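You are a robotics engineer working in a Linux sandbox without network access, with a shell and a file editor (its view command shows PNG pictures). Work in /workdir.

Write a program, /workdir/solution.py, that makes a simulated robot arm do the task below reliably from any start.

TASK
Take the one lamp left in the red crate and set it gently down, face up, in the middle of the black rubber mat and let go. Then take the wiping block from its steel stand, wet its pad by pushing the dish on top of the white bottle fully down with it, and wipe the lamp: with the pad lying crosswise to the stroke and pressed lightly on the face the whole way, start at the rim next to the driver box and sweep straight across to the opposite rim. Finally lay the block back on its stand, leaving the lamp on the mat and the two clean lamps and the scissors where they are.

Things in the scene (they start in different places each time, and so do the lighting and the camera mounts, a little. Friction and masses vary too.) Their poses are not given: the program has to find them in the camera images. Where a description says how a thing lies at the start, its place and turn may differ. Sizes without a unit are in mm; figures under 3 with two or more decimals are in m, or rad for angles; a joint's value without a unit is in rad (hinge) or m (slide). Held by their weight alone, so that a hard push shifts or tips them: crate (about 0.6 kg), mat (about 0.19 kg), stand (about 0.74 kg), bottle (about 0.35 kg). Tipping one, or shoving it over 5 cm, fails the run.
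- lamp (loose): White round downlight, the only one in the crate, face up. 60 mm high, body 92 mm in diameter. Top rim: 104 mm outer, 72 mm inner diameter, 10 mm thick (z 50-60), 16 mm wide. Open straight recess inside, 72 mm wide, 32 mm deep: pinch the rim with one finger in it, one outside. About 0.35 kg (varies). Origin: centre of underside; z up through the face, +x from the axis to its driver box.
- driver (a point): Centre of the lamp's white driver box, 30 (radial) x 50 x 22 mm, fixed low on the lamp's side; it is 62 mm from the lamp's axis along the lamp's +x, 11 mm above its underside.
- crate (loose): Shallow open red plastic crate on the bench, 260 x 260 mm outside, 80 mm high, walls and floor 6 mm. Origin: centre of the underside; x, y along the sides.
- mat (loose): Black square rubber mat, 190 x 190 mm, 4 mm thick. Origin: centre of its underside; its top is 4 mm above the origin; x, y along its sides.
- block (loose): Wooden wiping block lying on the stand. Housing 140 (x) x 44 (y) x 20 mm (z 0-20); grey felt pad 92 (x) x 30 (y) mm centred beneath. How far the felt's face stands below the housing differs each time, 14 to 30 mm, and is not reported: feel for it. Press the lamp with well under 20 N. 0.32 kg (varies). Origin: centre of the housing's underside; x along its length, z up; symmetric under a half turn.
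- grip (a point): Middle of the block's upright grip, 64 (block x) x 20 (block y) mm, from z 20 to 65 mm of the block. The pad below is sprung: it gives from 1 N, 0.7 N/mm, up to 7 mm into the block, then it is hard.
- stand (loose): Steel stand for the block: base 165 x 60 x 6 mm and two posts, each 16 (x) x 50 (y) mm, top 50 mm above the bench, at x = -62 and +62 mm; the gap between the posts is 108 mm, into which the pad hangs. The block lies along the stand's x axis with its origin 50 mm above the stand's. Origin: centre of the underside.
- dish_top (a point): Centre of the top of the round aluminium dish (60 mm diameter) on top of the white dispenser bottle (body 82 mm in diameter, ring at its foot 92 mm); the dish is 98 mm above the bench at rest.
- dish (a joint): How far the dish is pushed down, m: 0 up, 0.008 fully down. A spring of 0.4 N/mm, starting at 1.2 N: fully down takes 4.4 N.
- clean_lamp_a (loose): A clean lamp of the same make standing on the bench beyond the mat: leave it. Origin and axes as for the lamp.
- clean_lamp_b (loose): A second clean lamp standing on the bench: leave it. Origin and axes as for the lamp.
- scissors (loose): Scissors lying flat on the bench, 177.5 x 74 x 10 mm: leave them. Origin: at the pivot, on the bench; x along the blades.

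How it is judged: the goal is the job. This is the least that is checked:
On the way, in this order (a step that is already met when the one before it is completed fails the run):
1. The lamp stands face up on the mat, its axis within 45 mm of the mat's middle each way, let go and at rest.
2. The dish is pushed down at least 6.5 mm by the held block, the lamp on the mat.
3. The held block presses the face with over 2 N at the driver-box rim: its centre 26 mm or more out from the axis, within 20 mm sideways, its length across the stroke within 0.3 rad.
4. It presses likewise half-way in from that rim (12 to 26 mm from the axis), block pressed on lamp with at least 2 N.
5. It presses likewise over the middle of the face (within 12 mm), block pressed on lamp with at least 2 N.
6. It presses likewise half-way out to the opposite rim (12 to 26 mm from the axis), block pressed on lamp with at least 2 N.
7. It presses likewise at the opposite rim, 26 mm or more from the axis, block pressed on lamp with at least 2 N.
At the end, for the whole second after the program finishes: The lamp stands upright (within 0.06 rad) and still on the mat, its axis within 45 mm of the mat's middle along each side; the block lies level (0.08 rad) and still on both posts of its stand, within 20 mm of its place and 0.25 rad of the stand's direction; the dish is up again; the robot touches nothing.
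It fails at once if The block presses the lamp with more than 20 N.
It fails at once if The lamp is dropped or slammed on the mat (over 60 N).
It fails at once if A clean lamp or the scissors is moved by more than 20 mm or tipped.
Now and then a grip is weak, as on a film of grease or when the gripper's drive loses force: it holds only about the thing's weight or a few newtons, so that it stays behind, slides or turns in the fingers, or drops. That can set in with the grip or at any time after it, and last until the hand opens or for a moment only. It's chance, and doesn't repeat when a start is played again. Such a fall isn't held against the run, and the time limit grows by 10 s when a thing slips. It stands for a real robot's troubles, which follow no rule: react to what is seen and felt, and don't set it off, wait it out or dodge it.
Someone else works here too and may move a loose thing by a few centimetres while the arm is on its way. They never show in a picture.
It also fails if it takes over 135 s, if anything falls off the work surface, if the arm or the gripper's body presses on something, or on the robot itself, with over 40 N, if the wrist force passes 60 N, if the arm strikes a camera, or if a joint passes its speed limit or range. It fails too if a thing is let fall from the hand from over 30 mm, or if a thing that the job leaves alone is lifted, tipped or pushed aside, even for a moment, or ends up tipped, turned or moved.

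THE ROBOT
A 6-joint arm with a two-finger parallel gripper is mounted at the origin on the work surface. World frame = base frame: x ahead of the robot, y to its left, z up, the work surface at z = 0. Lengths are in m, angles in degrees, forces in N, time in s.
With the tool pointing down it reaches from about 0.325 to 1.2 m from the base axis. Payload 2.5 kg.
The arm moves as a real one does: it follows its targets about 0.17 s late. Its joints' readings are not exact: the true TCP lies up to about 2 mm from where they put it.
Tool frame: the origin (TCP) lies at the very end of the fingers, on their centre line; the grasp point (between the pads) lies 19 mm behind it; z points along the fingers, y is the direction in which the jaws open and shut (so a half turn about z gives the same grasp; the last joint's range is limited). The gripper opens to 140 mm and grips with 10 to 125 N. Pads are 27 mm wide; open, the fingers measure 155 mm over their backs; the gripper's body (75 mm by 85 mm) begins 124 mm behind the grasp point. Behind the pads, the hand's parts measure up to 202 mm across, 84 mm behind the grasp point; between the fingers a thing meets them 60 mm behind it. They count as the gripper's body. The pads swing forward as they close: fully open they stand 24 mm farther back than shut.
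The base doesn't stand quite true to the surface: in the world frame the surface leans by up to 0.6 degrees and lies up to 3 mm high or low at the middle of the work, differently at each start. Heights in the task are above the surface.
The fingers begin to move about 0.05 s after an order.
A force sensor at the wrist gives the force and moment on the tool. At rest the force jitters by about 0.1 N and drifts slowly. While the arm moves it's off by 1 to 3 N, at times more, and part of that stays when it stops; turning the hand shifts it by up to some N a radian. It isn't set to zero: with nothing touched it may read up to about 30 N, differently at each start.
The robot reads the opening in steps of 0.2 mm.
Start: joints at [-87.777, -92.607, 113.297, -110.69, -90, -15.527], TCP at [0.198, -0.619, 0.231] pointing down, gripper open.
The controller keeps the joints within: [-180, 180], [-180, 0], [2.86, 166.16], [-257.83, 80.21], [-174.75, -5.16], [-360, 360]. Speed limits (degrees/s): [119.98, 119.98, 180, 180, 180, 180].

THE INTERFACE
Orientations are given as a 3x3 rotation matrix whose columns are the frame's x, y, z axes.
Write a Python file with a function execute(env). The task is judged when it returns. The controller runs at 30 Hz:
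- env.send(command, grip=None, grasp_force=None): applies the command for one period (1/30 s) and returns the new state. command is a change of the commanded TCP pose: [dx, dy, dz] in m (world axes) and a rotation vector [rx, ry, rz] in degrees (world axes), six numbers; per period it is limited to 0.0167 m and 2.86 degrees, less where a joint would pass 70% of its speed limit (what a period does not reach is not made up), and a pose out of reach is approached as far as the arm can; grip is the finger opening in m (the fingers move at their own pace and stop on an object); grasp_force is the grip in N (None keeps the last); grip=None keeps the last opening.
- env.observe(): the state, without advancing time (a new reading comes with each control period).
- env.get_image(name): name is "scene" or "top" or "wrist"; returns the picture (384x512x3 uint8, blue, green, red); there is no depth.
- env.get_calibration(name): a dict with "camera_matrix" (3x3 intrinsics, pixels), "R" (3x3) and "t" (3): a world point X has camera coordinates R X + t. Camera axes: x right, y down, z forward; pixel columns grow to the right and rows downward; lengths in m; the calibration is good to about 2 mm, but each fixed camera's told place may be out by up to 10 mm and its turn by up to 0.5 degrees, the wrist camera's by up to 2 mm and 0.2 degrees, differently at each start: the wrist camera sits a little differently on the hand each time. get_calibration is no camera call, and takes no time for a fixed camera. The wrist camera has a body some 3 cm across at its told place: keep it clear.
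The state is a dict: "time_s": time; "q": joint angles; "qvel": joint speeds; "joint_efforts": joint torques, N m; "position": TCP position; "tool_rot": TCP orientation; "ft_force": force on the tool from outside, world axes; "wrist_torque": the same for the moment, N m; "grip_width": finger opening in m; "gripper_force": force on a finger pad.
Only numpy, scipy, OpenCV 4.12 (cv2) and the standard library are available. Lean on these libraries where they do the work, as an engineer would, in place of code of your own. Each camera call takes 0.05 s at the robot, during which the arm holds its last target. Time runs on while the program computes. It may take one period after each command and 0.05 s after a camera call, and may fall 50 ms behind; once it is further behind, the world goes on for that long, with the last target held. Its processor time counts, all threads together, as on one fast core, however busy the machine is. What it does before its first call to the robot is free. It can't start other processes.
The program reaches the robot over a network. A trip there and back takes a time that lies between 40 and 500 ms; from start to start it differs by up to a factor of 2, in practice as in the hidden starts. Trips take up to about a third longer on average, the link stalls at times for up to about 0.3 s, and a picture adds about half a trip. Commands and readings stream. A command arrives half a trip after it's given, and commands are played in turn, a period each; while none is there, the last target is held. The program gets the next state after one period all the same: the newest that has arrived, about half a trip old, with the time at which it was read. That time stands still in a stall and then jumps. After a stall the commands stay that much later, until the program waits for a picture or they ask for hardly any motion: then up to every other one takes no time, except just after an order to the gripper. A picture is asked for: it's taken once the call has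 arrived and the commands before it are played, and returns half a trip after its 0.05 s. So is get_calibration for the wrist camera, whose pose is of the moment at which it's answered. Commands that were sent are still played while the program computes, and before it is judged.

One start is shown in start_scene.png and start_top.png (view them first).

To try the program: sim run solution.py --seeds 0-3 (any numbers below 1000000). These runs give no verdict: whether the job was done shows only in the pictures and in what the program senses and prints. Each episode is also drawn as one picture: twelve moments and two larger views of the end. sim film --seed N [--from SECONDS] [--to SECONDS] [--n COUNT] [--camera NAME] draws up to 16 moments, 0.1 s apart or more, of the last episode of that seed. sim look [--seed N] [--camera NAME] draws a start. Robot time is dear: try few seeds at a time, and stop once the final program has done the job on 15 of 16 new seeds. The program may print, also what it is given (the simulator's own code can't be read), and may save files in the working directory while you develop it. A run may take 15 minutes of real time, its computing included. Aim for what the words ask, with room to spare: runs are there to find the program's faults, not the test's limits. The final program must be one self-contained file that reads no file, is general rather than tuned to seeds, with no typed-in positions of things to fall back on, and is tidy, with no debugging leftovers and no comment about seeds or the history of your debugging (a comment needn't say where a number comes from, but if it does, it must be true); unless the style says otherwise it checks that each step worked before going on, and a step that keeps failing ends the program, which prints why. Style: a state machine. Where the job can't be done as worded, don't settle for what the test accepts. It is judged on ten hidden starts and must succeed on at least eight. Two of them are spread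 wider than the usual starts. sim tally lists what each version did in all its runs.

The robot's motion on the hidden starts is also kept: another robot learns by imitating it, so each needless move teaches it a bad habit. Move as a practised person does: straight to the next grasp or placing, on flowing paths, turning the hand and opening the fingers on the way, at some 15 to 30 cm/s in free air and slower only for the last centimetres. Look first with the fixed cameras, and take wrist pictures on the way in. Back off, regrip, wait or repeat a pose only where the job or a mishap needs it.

View /workdir/start_scene.png

View /workdir/start_top.png

```bash
cd /workdir; ls -la; sim --help; sim run --help; sim film --help; sim look --help; nproc; python3 -V
```

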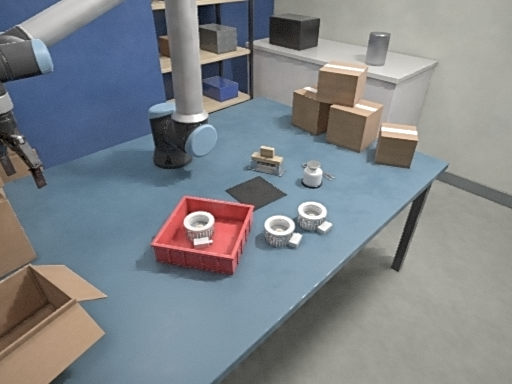

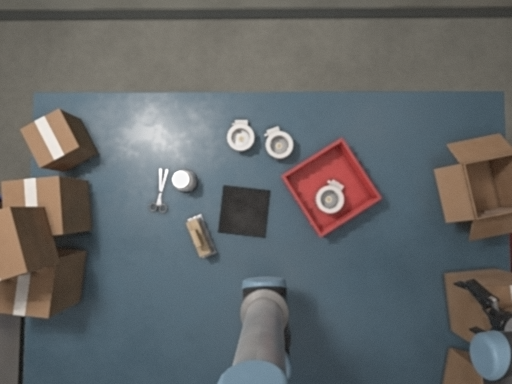

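```text
total 508
drwxr-xr-x  3 agent agent   4096 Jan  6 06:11 .
drwxr-xr-x 23 root  root    4096 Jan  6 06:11 ..
drwxr-xr-x  2 agent agent   4096 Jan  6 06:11 pics
-rw-r--r--  1 agent agent 267310 Jan  1  1970 start_scene.png
-rw-r--r--  1 agent agent 236520 Jan  1  1970 start_top.png
usage: sim [-h] {run,look,film,tally} ...

positional arguments:
  {run,look,film,tally}

options:
  -h, --help            show this help message and exit
usage: sim run [-h] [--seeds SEEDS] [--film] program

positional arguments:
  program

options:
  -h, --help     show this help message and exit
  --seeds SEEDS
  --film
usage: sim film [-h] [--seed SEED] [--from START] [--to STOP] [--n N]
                [--camera CAMERA]

options:
  -h, --help       show this help message and exit
  --seed SEED
  --from START
  --to STOP
  --n N
  --camera CAMERA
usage: sim look [-h] [--seed SEED] [--camera CAMERA]

options:
  -h, --help       show this help message and exit
  --seed SEED
  --camera CAMERA
4
Python 3.13.15
```

```bash
cd /workdir; for s in 1 2 3; do sim look --seed $s; done; sim look --seed 1 --camera wrist; ls pics; sim tally; python3 -c "import cv2, scipy, numpy; print(cv2.__version__, scipy.__version__, numpy.__version__)"; pip list 2>/dev/null
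```

```text
picture: /workdir/pics/look_1.png
picture: /workdir/pics/look_2.png
picture: /workdir/pics/look_3.png
picture: /workdir/pics/look_4.png
look_1.png
look_2.png
look_3.png
look_4.png
no runs yet
4.12.0 1.16.1 2.3.5
```

View /workdir/pics/look_1.png

View /workdir/pics/look_2.png

View /workdir/pics/look_4.png

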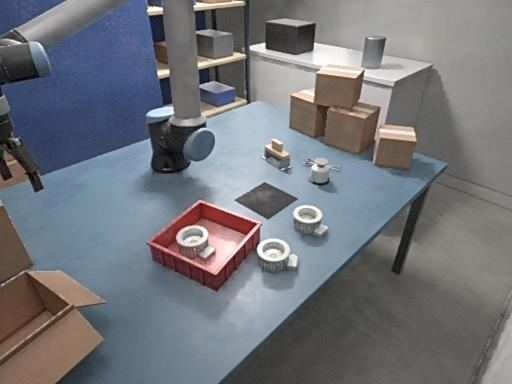

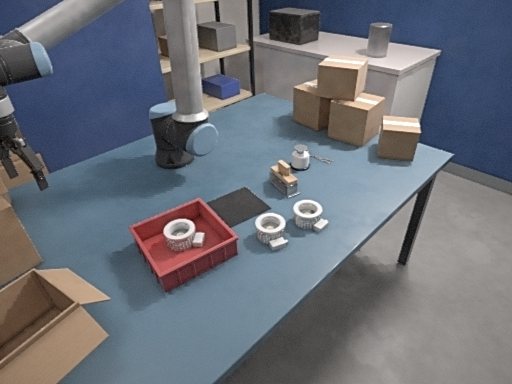

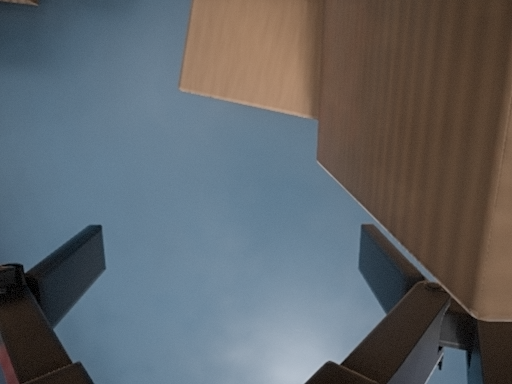

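```bash
cd /workdir; mkdir -p data; cat > probe.py <<'E'
import numpy as np, pickle, glob, os, time
def execute(env):
    d={'s':env.observe()}
    for n in ('top','scene','wrist'):
        d[n]=env.get_image(n); d[n+'_c']=env.get_calibration(n)
        print(n, env.observe()['time_s'])
    k=len(glob.glob('/workdir/data/p*.pkl'))
    nm='/workdir/data/p_%d.pkl'%(int(d['top'].astype(int).sum()))
    pickle.dump(d,open(nm,'wb'))
    print(nm, os.getcwd())
    np.set_printoptions(precision=4,suppress=True)
    print(d['s']); 
    for n in ('top','scene','wrist'): print(n,d[n+'_c'])
E
sim run probe.py --seeds 0-1; ls data
```

```text
seed 0: ran (3.75 s)
  peaks (forces smoothed over 0.04 s; joint_speed as a share of its limit): {'wrist_N': 0.05, 'joint_speed': 0.0}
  printed:
    top 0.4917
    scene 1.2083
    wrist 2.275
    /workdir/data/p_69739357.pkl /workdir
    {'time_s': 0.0, 'q': array([ -87.7783,  -92.6078,  113.2989, -110.6893,  -90.0003,  -15.5302]), 'qvel': array([ 0.0486, -0.0259, -0.0933, -0.0746, -0.092 ,  0.0002]), 'joint_efforts': array([ -0.166 , -39.6624, -44.804 ,  -4.2954,  -0.0133,   0.0082]), 'position': array([ 0.1981, -0.6191,  0.2312]), 'tool_rot': array([[ 0.3049, -0.9524, -0.    ],
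           [-0.9524, -0.3049,  0.    ],
           [-0.    , -0.    , -1.    ]]), 'ft_force': array([  3.8982,   7.5762, -12.6955]), 'wrist_torque': array([ 0.2554, -0.0131,  0.0714]), 'gripper_force': 0.0, 'grip_width': 0.13991900000000002}
    top {'camera_matrix': array([[333.1406,   0.    , 256.0809],
           [  0.    , 333.1406, 189.7156],
           [  0.    ,   0.    ,   1.    ]]), 'R': array([[-0.0102, -0.9999, -0.004 ],
           [-0.997 ,  0.0105, -0.0769],
           [ 0.077 ,  0.0032, -0.997 ]]), 't': array([0.0264, 0.5901, 1.273 ])}
    scene {'camera_matrix': array([[343.2417,   0.    , 261.7316],
           [  0.    , 343.2417, 192.4488],
           [  0.    ,   0.    ,   1.    ]]), 'R': array([[ 0.7143,  0.6999,  0.0064],
           [ 0.4088, -0.4098, -0.8155],
           [-0.5681,  0.5851, -0.5788]]), 't': array([-0.4334, -0.1459,  1.6816])}
    wrist {'camera_matrix': array([[386.1102,   0.    , 253.9635],
           [  0.    , 386.1102, 192.0636],
           [  0.    ,   0.    ,   1.    ]]), 'R': array([[-0.9523, -0.3052, -0.0006],
           [-0.297 ,  0.9263,  0.232 ],
           [-0.0702,  0.2211, -0.9727]]), 't': array([-0.012 ,  0.6013,  0.6116])}
seed 1: ran (3.27 s)
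  peaks (forces smoothed over 0.04 s; joint_speed as a share of its limit): {'wrist_N': 0.03, 'joint_speed': 0.0}
  printed:
    top 0.3667
    scene 0.925
    wrist 1.8
    /workdir/data/p_72323380.pkl /workdir
    {'time_s': 0.0, 'q': array([ -87.7769,  -92.6065,  113.2969, -110.6907,  -89.9998,  -15.5264]), 'qvel': array([-0.0156,  0.0181, -0.079 , -0.0191,  0.1029,  0.0777]), 'joint_efforts': array([  0.3732, -40.1475, -44.6918,  -4.2787,   0.0297,   0.0195]), 'position': array([ 0.1982, -0.6191,  0.2312]), 'tool_rot': array([[ 0.3049, -0.9524,  0.    ],
           [-0.9524, -0.3049, -0.    ],
           [ 0.    , -0.    , -1.    ]]), 'ft_force': array([ 1.1514, -7.1628, -3.2721]), 'wrist_torque': array([0.0257, 0.0001, 0.0204]), 'gripper_force': 0.0, 'grip_width': 0.13991900000000002}
    top {'camera_matrix': array([[333.1406,   0.    , 256.0809],
           [  0.    , 333.1406, 189.7156],
           [  0.    ,   0.    ,   1.    ]]), 'R': array([[-0.02  , -0.9998, -0.0047],
           [-0.9967,  0.0203, -0.0782],
           [ 0.0783,  0.0031, -0.9969]]), 't': array([0.0521, 0.5807, 1.289 ])}
    scene {'camera_matrix': array([[343.2417,   0.    , 261.7316],
           [  0.    , 343.2417, 192.4488],
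           [  0.    ,   0.    ,   1.    ]]), 'R': array([[ 0.7218,  0.6921,  0.0032],
           [ 0.3862, -0.399 , -0.8317],
           [-0.5743,  0.6015, -0.5553]]), 't': array([-0.4439, -0.143 ,  1.6715])}
    wrist {'camera_matrix': array([[386.1102,   0.    , 253.9635],
           [  0.    , 386.1102, 192.0636],
           [  0.    ,   0.    ,   1.    ]]), 'R': array([[-0.9523, -0.3052, -0.0006],
           [-0.297 ,  0.9263,  0.232 ],
           [-0.0702,  0.2211, -0.9727]]), 't': array([-0.012 ,  0.6013,  0.6116])}
2 run
p_69739357.pkl
p_72323380.pkl
```

```bash
cd /workdir; cat > probe2.py <<'E'
import numpy as np, pickle, glob, os, time
def execute(env):
    d={'s':env.observe()}
    for n in ('top','scene'):
        d[n]=env.get_image(n); d[n+'_c']=env.get_calibration(n)
    nm='/workdir/data/p_%d.pkl'%(int(d['top'].astype(int).sum()))
    pickle.dump(d,open(nm,'wb'))
    print(nm,env.observe()['time_s'])
E
sim run probe2.py --seeds 2-19 | grep -v peaks | tr '\n' ' ' | sed 's/seed/\nseed/g' | tee data/idx.txt
cat > t.py <<'E'
import pickle,numpy as np
np.set_printoptions(precision=5,suppress=True)
for f in ('69739357','72323380'):
    d=pickle.load(open(f'data/p_{f}.pkl','rb'))
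    c=d['wrist_c'];s=d['s']
    Rt=s['tool_rot'];C=-c['R'].T@c['t']
    print(Rt.T@(C-s['position']));print(Rt.T@c['R'].T)
    for n in('top','scene'): c=d[n+'_c'];print(-c['R'].T@c['t'])
E
python3 t.py
```

```text

seed 2: ran (2.15 s)   printed:     /workdir/data/p_62980374.pkl 0.7167 
seed 3: ran (2.45 s)   printed:     /workdir/data/p_64490596.pkl 0.9833 
seed 4: ran (2.46 s)   printed:     /workdir/data/p_65216571.pkl 0.9 
seed 5: ran (2.43 s)   printed:     /workdir/data/p_64129003.pkl 0.975 
seed 6: ran (2.58 s)   printed:     /workdir/data/p_63591870.pkl 0.95 
seed 7: ran (2.17 s)   printed:     /workdir/data/p_66145382.pkl 0.7417 
seed 8: ran (2.58 s)   printed:     /workdir/data/p_60836768.pkl 1.1083 
seed 9: ran (2.73 s)   printed:     /workdir/data/p_66507368.pkl 1.2417 
seed 10: ran (2.74 s)   printed:     /workdir/data/p_63205249.pkl 1.2417 
seed 11: ran (2.17 s)   printed:     /workdir/data/p_71121923.pkl 0.7 
seed 12: ran (2.45 s)   printed:     /workdir/data/p_65280159.pkl 0.9 
seed 13: ran (2.44 s)   printed:     /workdir/data/p_61422886.pkl 0.975 
seed 14: ran (2.68 s)   printed:     /workdir/data/p_59697160.pkl 1.1 
seed 15: ran (2.16 s)   printed:     /workdir/data/p_66318936.pkl 0.7083 
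seed 16: ran (2.36 s)   printed:     /workdir/data/p_66544023.pkl 0.8333 
seed 17: ran (2.6 s)   printed:     /workdir/data/p_65606578.pkl 1.0917 
seed 18: ran (2.38 s)   printed:     /workdir/data/p_65974561.pkl 0.925 
seed 19: ran (2.52 s)   printed:     /workdir/data/p_61062528.pkl 1.05 18 run [ 0.0768   0.01208 -0.22416]
[[ 0.00028 -0.97272 -0.23199]
 [ 1.       0.00041 -0.00054]
 [ 0.00063 -0.23199  0.97272]]
[0.49062 0.01615 1.31472]
[ 1.32449 -0.74031  0.85704]
[ 0.07678  0.01209 -0.22415]
[[ 0.00032 -0.97271 -0.23203]
 [ 1.       0.00045 -0.00054]
 [ 0.00063 -0.23203  0.97271]]
[0.47896 0.03628 1.3307 ]
[ 1.3356  -0.75533  0.81061]
```

```bash
cd /workdir; cat > dl.py <<'E'
import pickle,re,numpy as np,cv2
F={0:'data/p_69739357.pkl',1:'data/p_72323380.pkl'}
for l in open('data/idx.txt'):
    m=re.search(r'seed (\d+).*(data/p_\d+.pkl)',l)
    if m:F[int(m[1])]=m[2]
def load(s): return pickle.load(open(F[s],'rb'))
def ortho(img,c,z,x0=0.25,x1=0.95,y0=-0.55,y1=0.55,res=0.002):
    xs=np.arange(x1,x0,-res);ys=np.arange(y1,y0,-res)
    X,Y=np.meshgrid(xs,ys,indexing='ij');P=np.stack([X,Y,np.full_like(X,z)],-1)
    p=(P@c['R'].T+c['t'])@c['camera_matrix'].T
    return cv2.remap(img,(p[...,0]/p[...,2]).astype('f4'),(p[...,1]/p[...,2]).astype('f4'),cv2.INTER_CUBIC)
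E
python3 -c "
from dl import *
im=[ortho(load(s)['top'],load(s)['top_c'],0.03) for s in range(20)]
cv2.imwrite('a.png',np.vstack([np.hstack(im[i:i+3]) for i in range(0,9,3)]))
cv2.imwrite('b.png',np.vstack([np.hstack(im[i:i+3]) for i in range(9,18,3)]))
"
```

View /workdir/a.png

View /workdir/b.png

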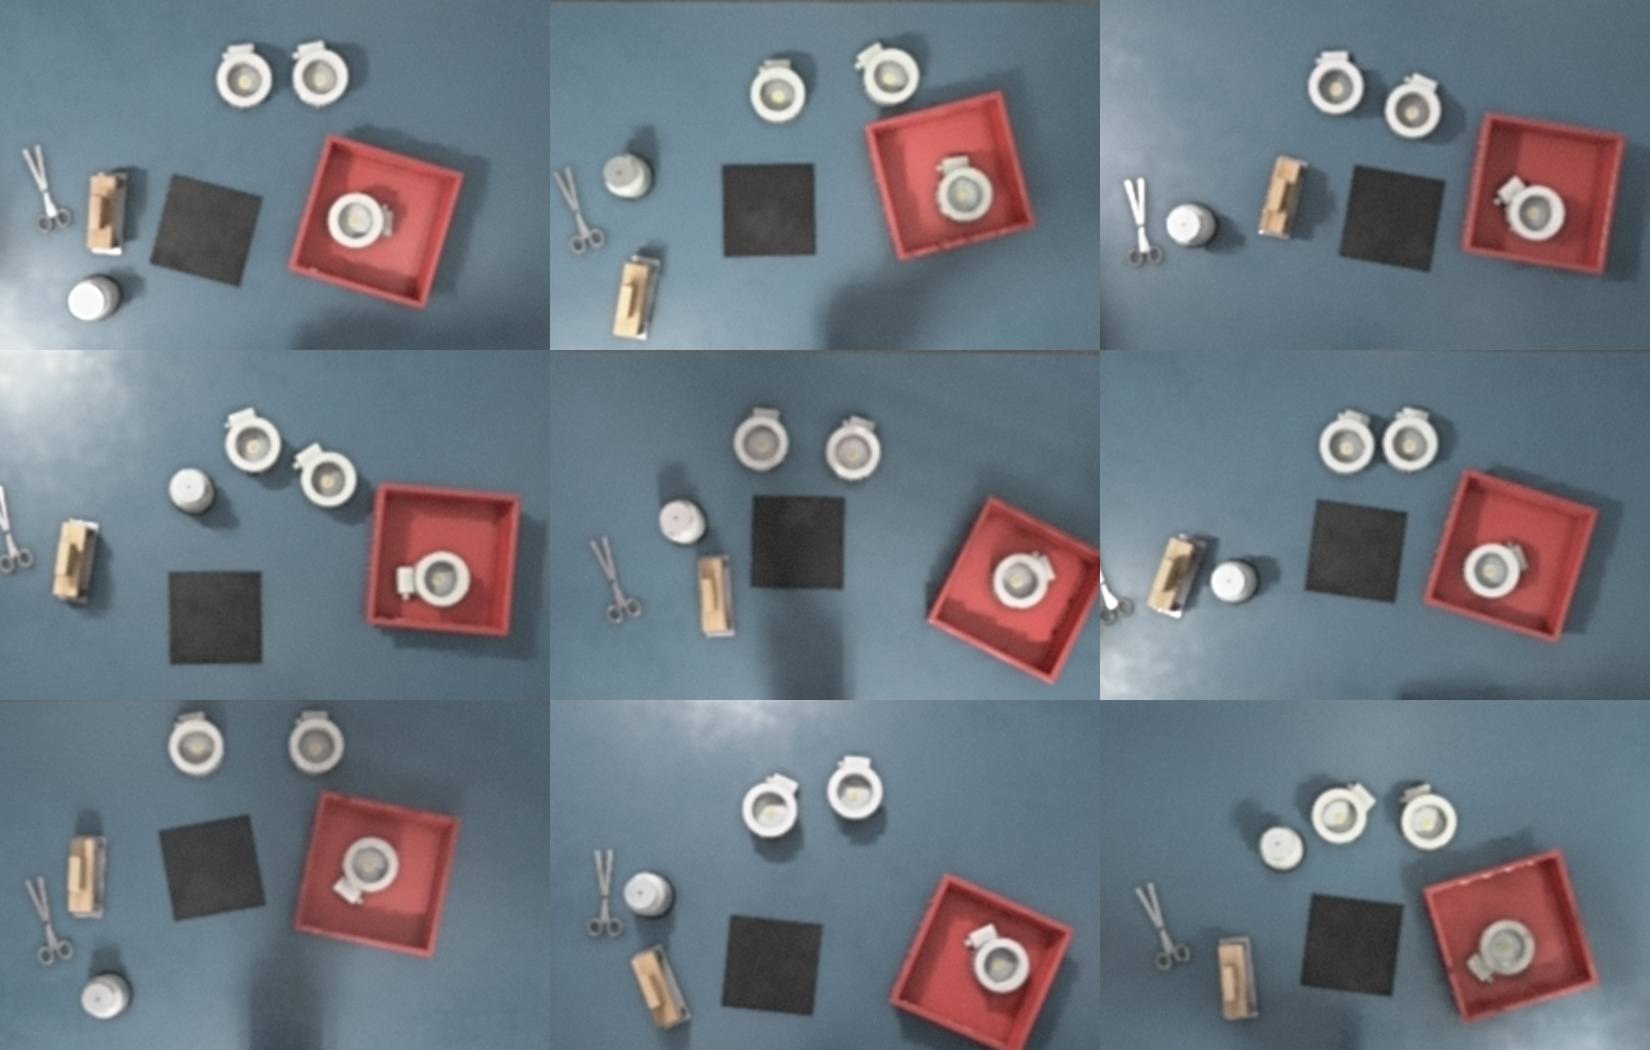

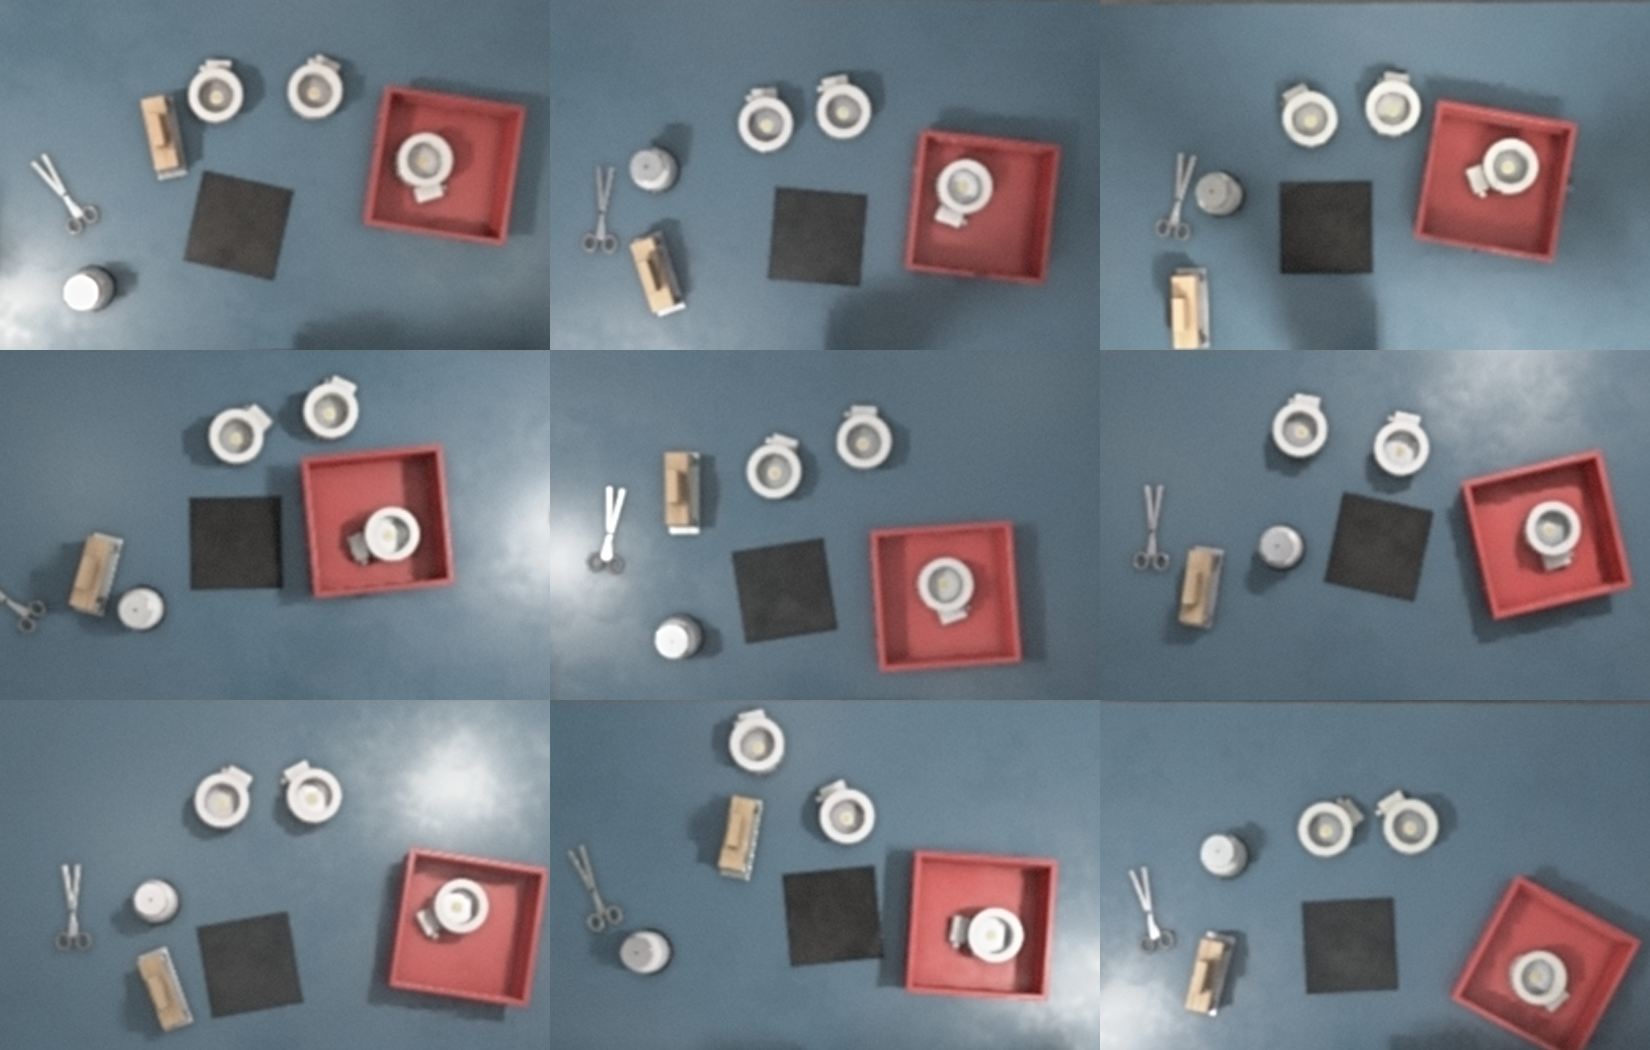

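```bash
cd /workdir; python3 -c "
from dl import *
rows=[]
for s in (0,11,13,14):
    d=load(s)
    rows.append(np.hstack([cv2.resize(d['scene'][125:265,190:370],None,fx=4,fy=4,interpolation=cv2.INTER_CUBIC),cv2.resize(d['top'][140:280,110:290],None,fx=4,fy=4,interpolation=cv2.INTER_CUBIC)]))
cv2.imwrite('a.png',np.vstack(rows[:2]));cv2.imwrite('b.png',np.vstack(rows[2:]))
d=load(0)
def ray(c,uv):
    C=-c['R'].T@c['t'];v=c['R'].T@np.linalg.solve(c['camera_matrix'],[*uv,1]);return C,v/np.linalg.norm(v)
cv2.imwrite('c.png',cv2.resize(np.hstack([d['top'],d['scene']]),None,fx=1.6,fy=1.6))
"
```

View /workdir/a.png

View /workdir/c.png

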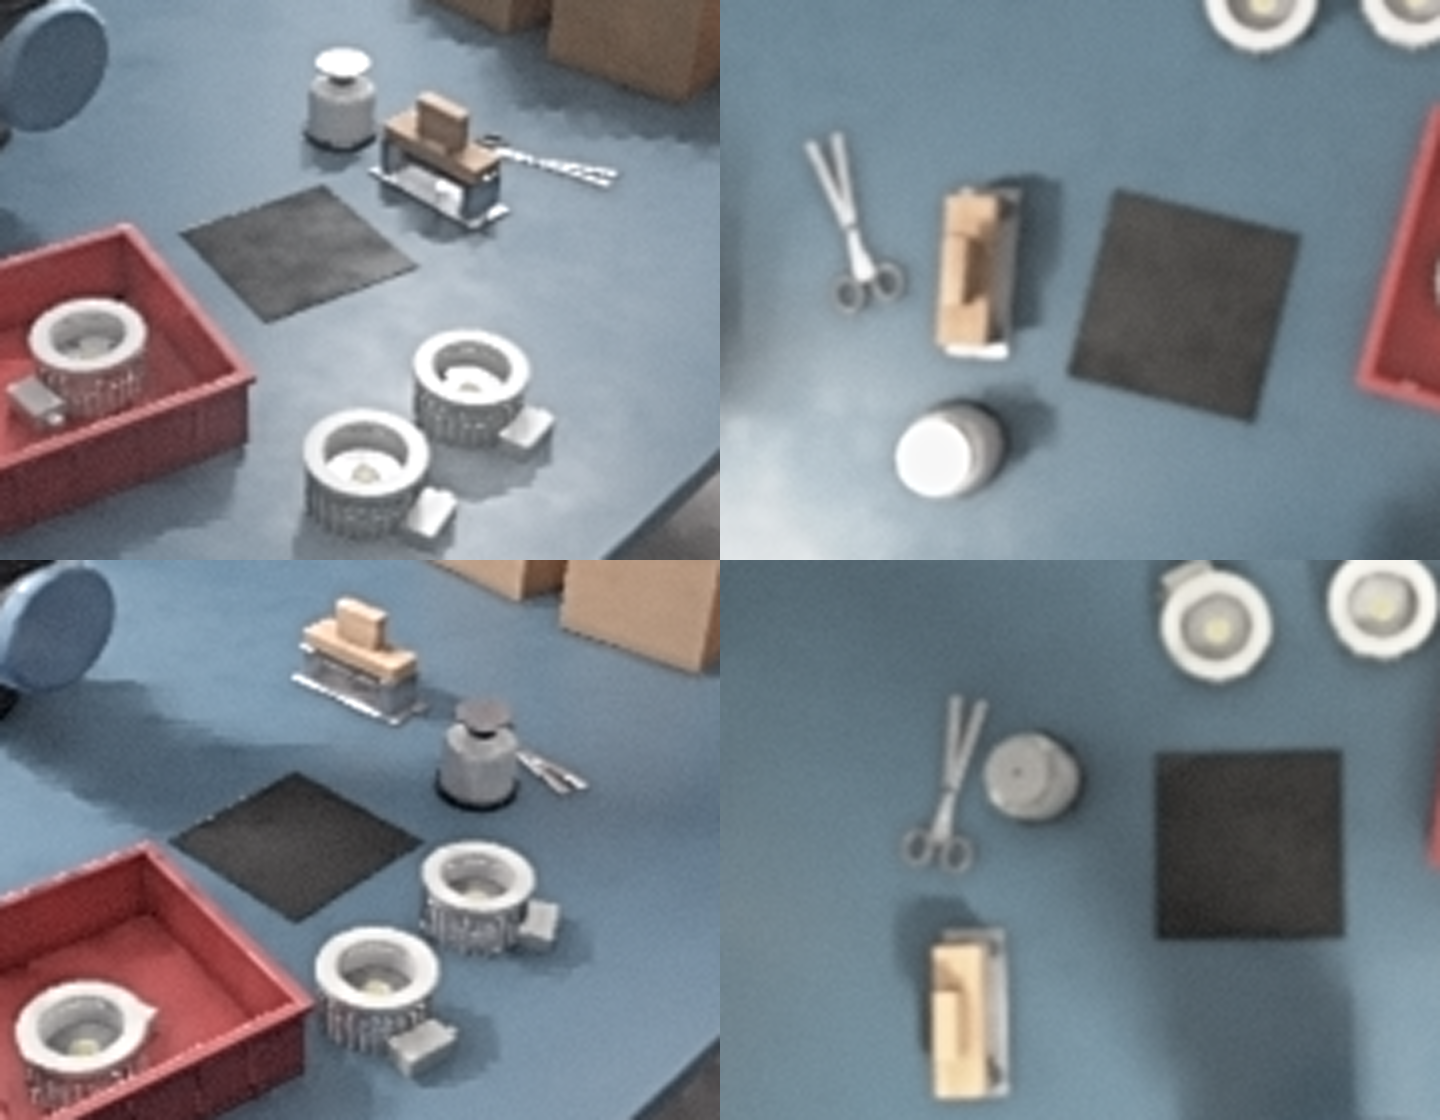

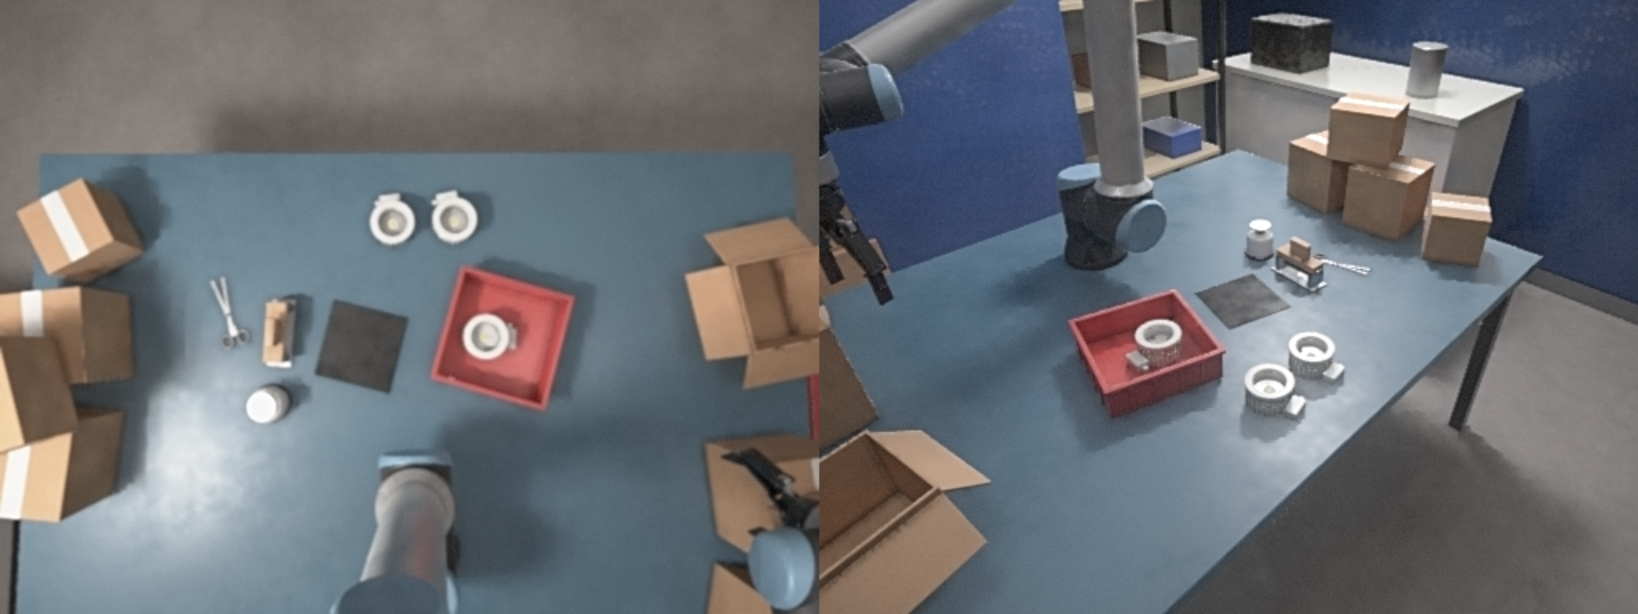

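```bash
cd /workdir; cat > t.py <<'E'
from dl import *
d=load(0)
def tri(a,b):
    P=[d[n+'_c']['camera_matrix']@np.c_[d[n+'_c']['R'],d[n+'_c']['t']] for n in('top','scene')]
    X=cv2.triangulatePoints(P[0],P[1],np.array(a,float)/1.6,(np.array(b,float)-[819,0])/1.6)[:,0];return (X[:3]/X[3]).round(3)
print(tri((686,274),(986,540)),tri((706,360),(990,482)),tri((704,360),(920,431)),tri((705,236),(900,610)),tri((706,441),(878,418)))
cv2.imwrite('a.png',np.hstack([d['wrist'],load(1)['wrist']]))
E
python3 t.py
cat > vis0.py <<'E'
import numpy as np, cv2
class View:
    def __init__(s,img,K,R,t): s.img,s.K,s.R,s.t=img,K,R,t; s.centre=-R.T@t
    def project(s,P):
        p=(P@s.R.T+s.t)@s.K.T; return p[...,:2]/p[...,2:]
    def plan(s,z,lo,hi,res):
        X,Y=np.meshgrid(np.arange(lo[0],hi[0],res),np.arange(lo[1],hi[1],res))
        uv=s.project(np.stack([X,Y,np.full_like(X,z)],-1)).astype('f4')
        return cv2.remap(s.img,uv,None,cv2.INTER_LINEAR,borderMode=cv2.BORDER_REPLICATE)
LO=np.array([0.2,-0.65]);HI=np.array([0.95,0.62]);RES=0.002
def rects(mask):
    out=[]
    for c in cv2.findContours(mask.astype('u1'),cv2.RETR_EXTERNAL,cv2.CHAIN_APPROX_SIMPLE)[0]:
        (u,v),(w,h),a=cv2.minAreaRect(c)
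        if w<h:w,h,a=h,w,a+90
        if h>3: out.append((LO+RES*np.array([u,v]),w*RES,h*RES,np.radians(a),cv2.contourArea(c)/(w*h)))
    return out
def best(mask,L,W):
    return min(rects(mask),key=lambda r:abs(r[1]/L-1)+abs(r[2]/W-1)+1-r[4])
def ring(im,r):
    g=cv2.GaussianBlur(np.log(im.min(2).astype('f4')+20),(0,0),1)
    gx,gy=cv2.Sobel(g,-1,1,0)/8,cv2.Sobel(g,-1,0,1)/8
    m=np.hypot(gx,gy)+0.03;gx/=m;gy/=m
    n=int(r/RES)+4;u,v=np.meshgrid(*[np.arange(-n,n+1)]*2);d=np.hypot(u,v)+1e-9
    k=np.exp(-.5*(d-r/RES)**2);k/=k.sum()
    return -(cv2.filter2D(gx,-1,k*u/d)+cv2.filter2D(gy,-1,k*v/d))
def peak(S):
    v,u=np.unravel_index(S.argmax(),S.shape);return LO+RES*np.array([u,v]),S.max()
def coarse(V):
    o={}
    b,g,r=cv2.split(V.plan(0.08,LO,HI,RES).astype('f4'))
    o['crate']=best((r>1.6*g)&(r>1.4*b),.26,.26)
    b,g,r=cv2.split(V.plan(0.07,LO,HI,RES).astype('f4'))
    o['block']=best((r>1.22*b)&(r<1.6*g),.14,.05)
    b,g,r=cv2.split(cv2.GaussianBlur(V.plan(0.004,LO,HI,RES),(0,0),1).astype('f4'))
    o['mat']=best(cv2.morphologyEx(((b<1.15*r)&(r<1.2*b)&(g<110)).astype('u1'),cv2.MORPH_OPEN,np.ones((7,7))),.19,.19)
    im=V.plan(0.063,LO,HI,RES)
    S=ring(im,.052)-.5*ring(im,.036)
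    X,Y=np.meshgrid(np.arange(LO[0],HI[0],RES),np.arange(LO[1],HI[1],RES))
    L=[]
    for i in range(4):
        p,s=peak(S);L.append((p,s));S[np.hypot(X-p[0],Y-p[1])<.08]=-1
    o['lamps']=L
    o['lamp']=min(L[:3],key=lambda l:np.linalg.norm(l[0]-o['crate'][0]))[0]
    S=ring(V.plan(0.06,LO,HI,RES),.041)
    for p,_ in L[:3]: S[np.hypot(X-p[0],Y-p[1])<.08]=-1
    B=[]
    for i in range(2):
        p,s=peak(S);B.append((p,s));S[np.hypot(X-p[0],Y-p[1])<.05]=-1
    o['bottle']=B
    return o
if __name__=='__main__':
    from dl import *
    np.set_printoptions(precision=3,suppress=True)
    for s in range(20):
        d=load(s);c=d['top_c'];o=coarse(View(d['top'],c['camera_matrix'],c['R'],c['t']))
        print(s,*[f"{k} {o[k][0]} {np.array(o[k][1:])}" for k in('crate','block','mat')],'\n   ',o['lamp']-o['crate'][0],np.array([l[1] for l in o['lamps']]),o['bottle'][0][0],np.array([l[1] for l in o['bottle']]))
E
python3 vis0.py
```

View /workdir/a.png

```text
[ 0.659 -0.659  0.008] [ 0.493 -0.64   0.019] [ 0.447 -0.65   0.098] [ 0.728 -0.765  0.008] [ 0.252 -0.688  0.015]
0 crate [ 0.509 -0.194] [0.268 0.268 2.855 0.968] block [0.526 0.332] [0.137 0.05  3.075 0.866] mat [0.489 0.143] [0.187 0.185 2.879 0.955] 
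    [0.001 0.038] [1.123 1.06  1.039 0.326] [0.354 0.362] [0.663 0.327]
1 crate [ 0.597 -0.238] [0.269 0.268 0.245 0.961] block [0.359 0.373] [0.138 0.046 3.004 0.866] mat [0.53  0.114] [0.179 0.179 0.018 0.971] 
    [-0.037 -0.034] [1.09  1.069 1.035 0.292] [0.596 0.392] [0.719 0.295]
2 crate [ 0.561 -0.322] [0.271 0.265 1.404 0.96 ] block [0.555 0.183] [0.141 0.052 2.875 0.864] mat [ 0.515 -0.034] [0.182 0.179 1.393 0.953] 
    [-0.037  0.01 ] [1.104 1.104 1.099 0.311] [0.502 0.366] [0.705 0.341]
3 crate [ 0.528 -0.32 ] [0.277 0.269 1.491 0.955] block [0.526 0.395] [0.139 0.052 3.012 0.846] mat [0.415 0.122] [0.182 0.18  3.142 0.964] 
    [-0.034 -0.004] [1.127 1.098 1.057 0.31 ] [0.666 0.166] [0.752 0.298]
4 crate [ 0.475 -0.372] [0.275 0.264 1.107 0.97 ] block [0.463 0.218] [0.139 0.048 0.094 0.876] mat [0.566 0.056] [0.18  0.18  1.571 0.969] 
    [ 0.013 -0.008] [1.114 1.108 1.081 0.297] [0.604 0.282] [0.784 0.324]
5 crate [ 0.539 -0.261] [0.268 0.265 1.272 0.963] block [0.501 0.393] [0.136 0.048 2.769 0.814] mat [0.55 0.04] [0.178 0.178 1.429 0.963] 
    [-0.031  0.035] [1.152 1.12  1.114 0.333] [0.488 0.28 ] [0.76  0.303]
6 crate [ 0.603 -0.194] [0.265 0.262 1.367 0.968] block [0.598 0.374] [0.136 0.048 3.142 0.852] mat [0.616 0.128] [0.179 0.178 1.755 0.957] 
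    [0.017 0.008] [1.107 1.101 1.049 0.325] [0.36  0.336] [0.746 0.334]
7 crate [ 0.418 -0.299] [0.275 0.272 1.157 0.962] block [0.375 0.326] [0.143 0.052 0.359 0.851] mat [0.42 0.11] [0.179 0.179 1.46  0.956] 
    [ 0.004 -0.045] [1.116 1.008 1.001 0.344] [0.562 0.352] [0.76  0.368]
8 crate [ 0.481 -0.255] [0.273 0.265 1.856 0.947] block [0.395 0.276] [0.139 0.047 0.081 0.89 ] mat [0.458 0.047] [0.181 0.18  1.453 0.959] 
    [-0.023 -0.001] [1.1   1.047 0.956 0.335] [0.652 0.184] [0.817 0.362]
9 crate [ 0.618 -0.323] [0.272 0.262 1.427 0.956] block [0.677 0.221] [0.14  0.049 0.201 0.855] mat [0.5   0.077] [0.187 0.187 1.358 0.951] 
    [0.01  0.033] [1.126 1.115 1.078 0.285] [0.372 0.372] [0.556 0.322]
10 crate [ 0.537 -0.301] [0.268 0.263 1.458 0.956] block [0.407 0.333] [0.132 0.046 0.327 0.838] mat [0.475 0.016] [0.182 0.18  1.497 0.948] 
    [0.039 0.029] [1.132 1.115 1.077 0.299] [0.61 0.34] [0.741 0.269]
11 crate [ 0.587 -0.229] [0.269 0.261 1.394 0.962] block [0.334 0.37 ] [0.14  0.054 0.067 0.845] mat [0.496 0.099] [0.18  0.178 3.142 0.978] 
    [ 0.027 -0.035] [1.141 1.11  1.084 0.293] [0.562 0.31 ] [0.729 0.383]
12 crate [ 0.603 -0.189] [0.266 0.263 1.664 0.958] block [0.503 0.359] [0.136 0.05  2.897 0.847] mat [0.566 0.08 ] [0.178 0.177 1.59  0.965] 
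    [-0.023 -0.037] [1.091 1.068 1.038 0.322] [0.434 0.264] [0.813 0.407]
13 crate [ 0.46 -0.23] [0.27  0.265 1.633 0.964] block [0.667 0.286] [0.134 0.043 0.021 0.88 ] mat [0.468 0.083] [0.184 0.179 1.715 0.949] 
    [ 0.022 -0.004] [1.113 1.108 1.088 0.298] [0.378 0.292] [0.74 0.36]
14 crate [ 0.571 -0.324] [0.279 0.27  1.801 0.963] block [0.476 0.348] [0.137 0.046 2.976 0.86 ] mat [ 0.559 -0.008] [0.183 0.18  2.933 0.954] 
    [ 0.021 -0.022] [1.144 1.089 1.008 0.368] [0.556 0.186] [0.802 0.323]
15 crate [ 0.49  -0.364] [0.271 0.262 1.424 0.934] block [0.372 0.222] [0.136 0.044 0.369 0.883] mat [0.42  0.052] [0.181 0.18  1.744 0.96 ] 
    [0.048 0.002] [1.025 0.972 0.927 0.353] [0.548 0.236] [0.788 0.347]
16 crate [ 0.499 -0.293] [0.271 0.262 1.499 0.961] block [0.675 0.171] [0.14  0.046 2.932 0.865] mat [ 0.519 -0.018] [0.187 0.179 1.676 0.931] 
    [-0.019 -0.039] [1.111 1.043 0.964 0.369] [0.446 0.356] [0.748 0.383]
17 crate [ 0.418 -0.327] [0.274 0.264 1.071 0.967] block [0.404 0.329] [0.129 0.04  2.944 0.781] mat [0.457 0.051] [0.177 0.175 0.062 0.952] 
    [-0.02   0.009] [1.143 1.091 1.066 0.317] [0.638 0.3  ] [0.746 0.251]
18 crate [ 0.567 -0.212] [0.263 0.261 1.278 0.968] block [0.398 0.194] [0.132 0.043 0.18  0.814] mat [0.611 0.076] [0.178 0.178 0.124 0.955] 
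    [-0.013  0.036] [1.111 1.09  1.069 0.363] [0.548 0.412] [0.722 0.285]
19 crate [ 0.41  -0.239] [0.264 0.261 0.962 0.928] block [0.343 0.317] [0.141 0.051 0.355 0.869] mat [0.543 0.06 ] [0.178 0.177 1.554 0.968] 
    [ 0.01  -0.005] [1.12  1.092 0.965 0.318] [0.514 0.358] [0.76  0.383]
```

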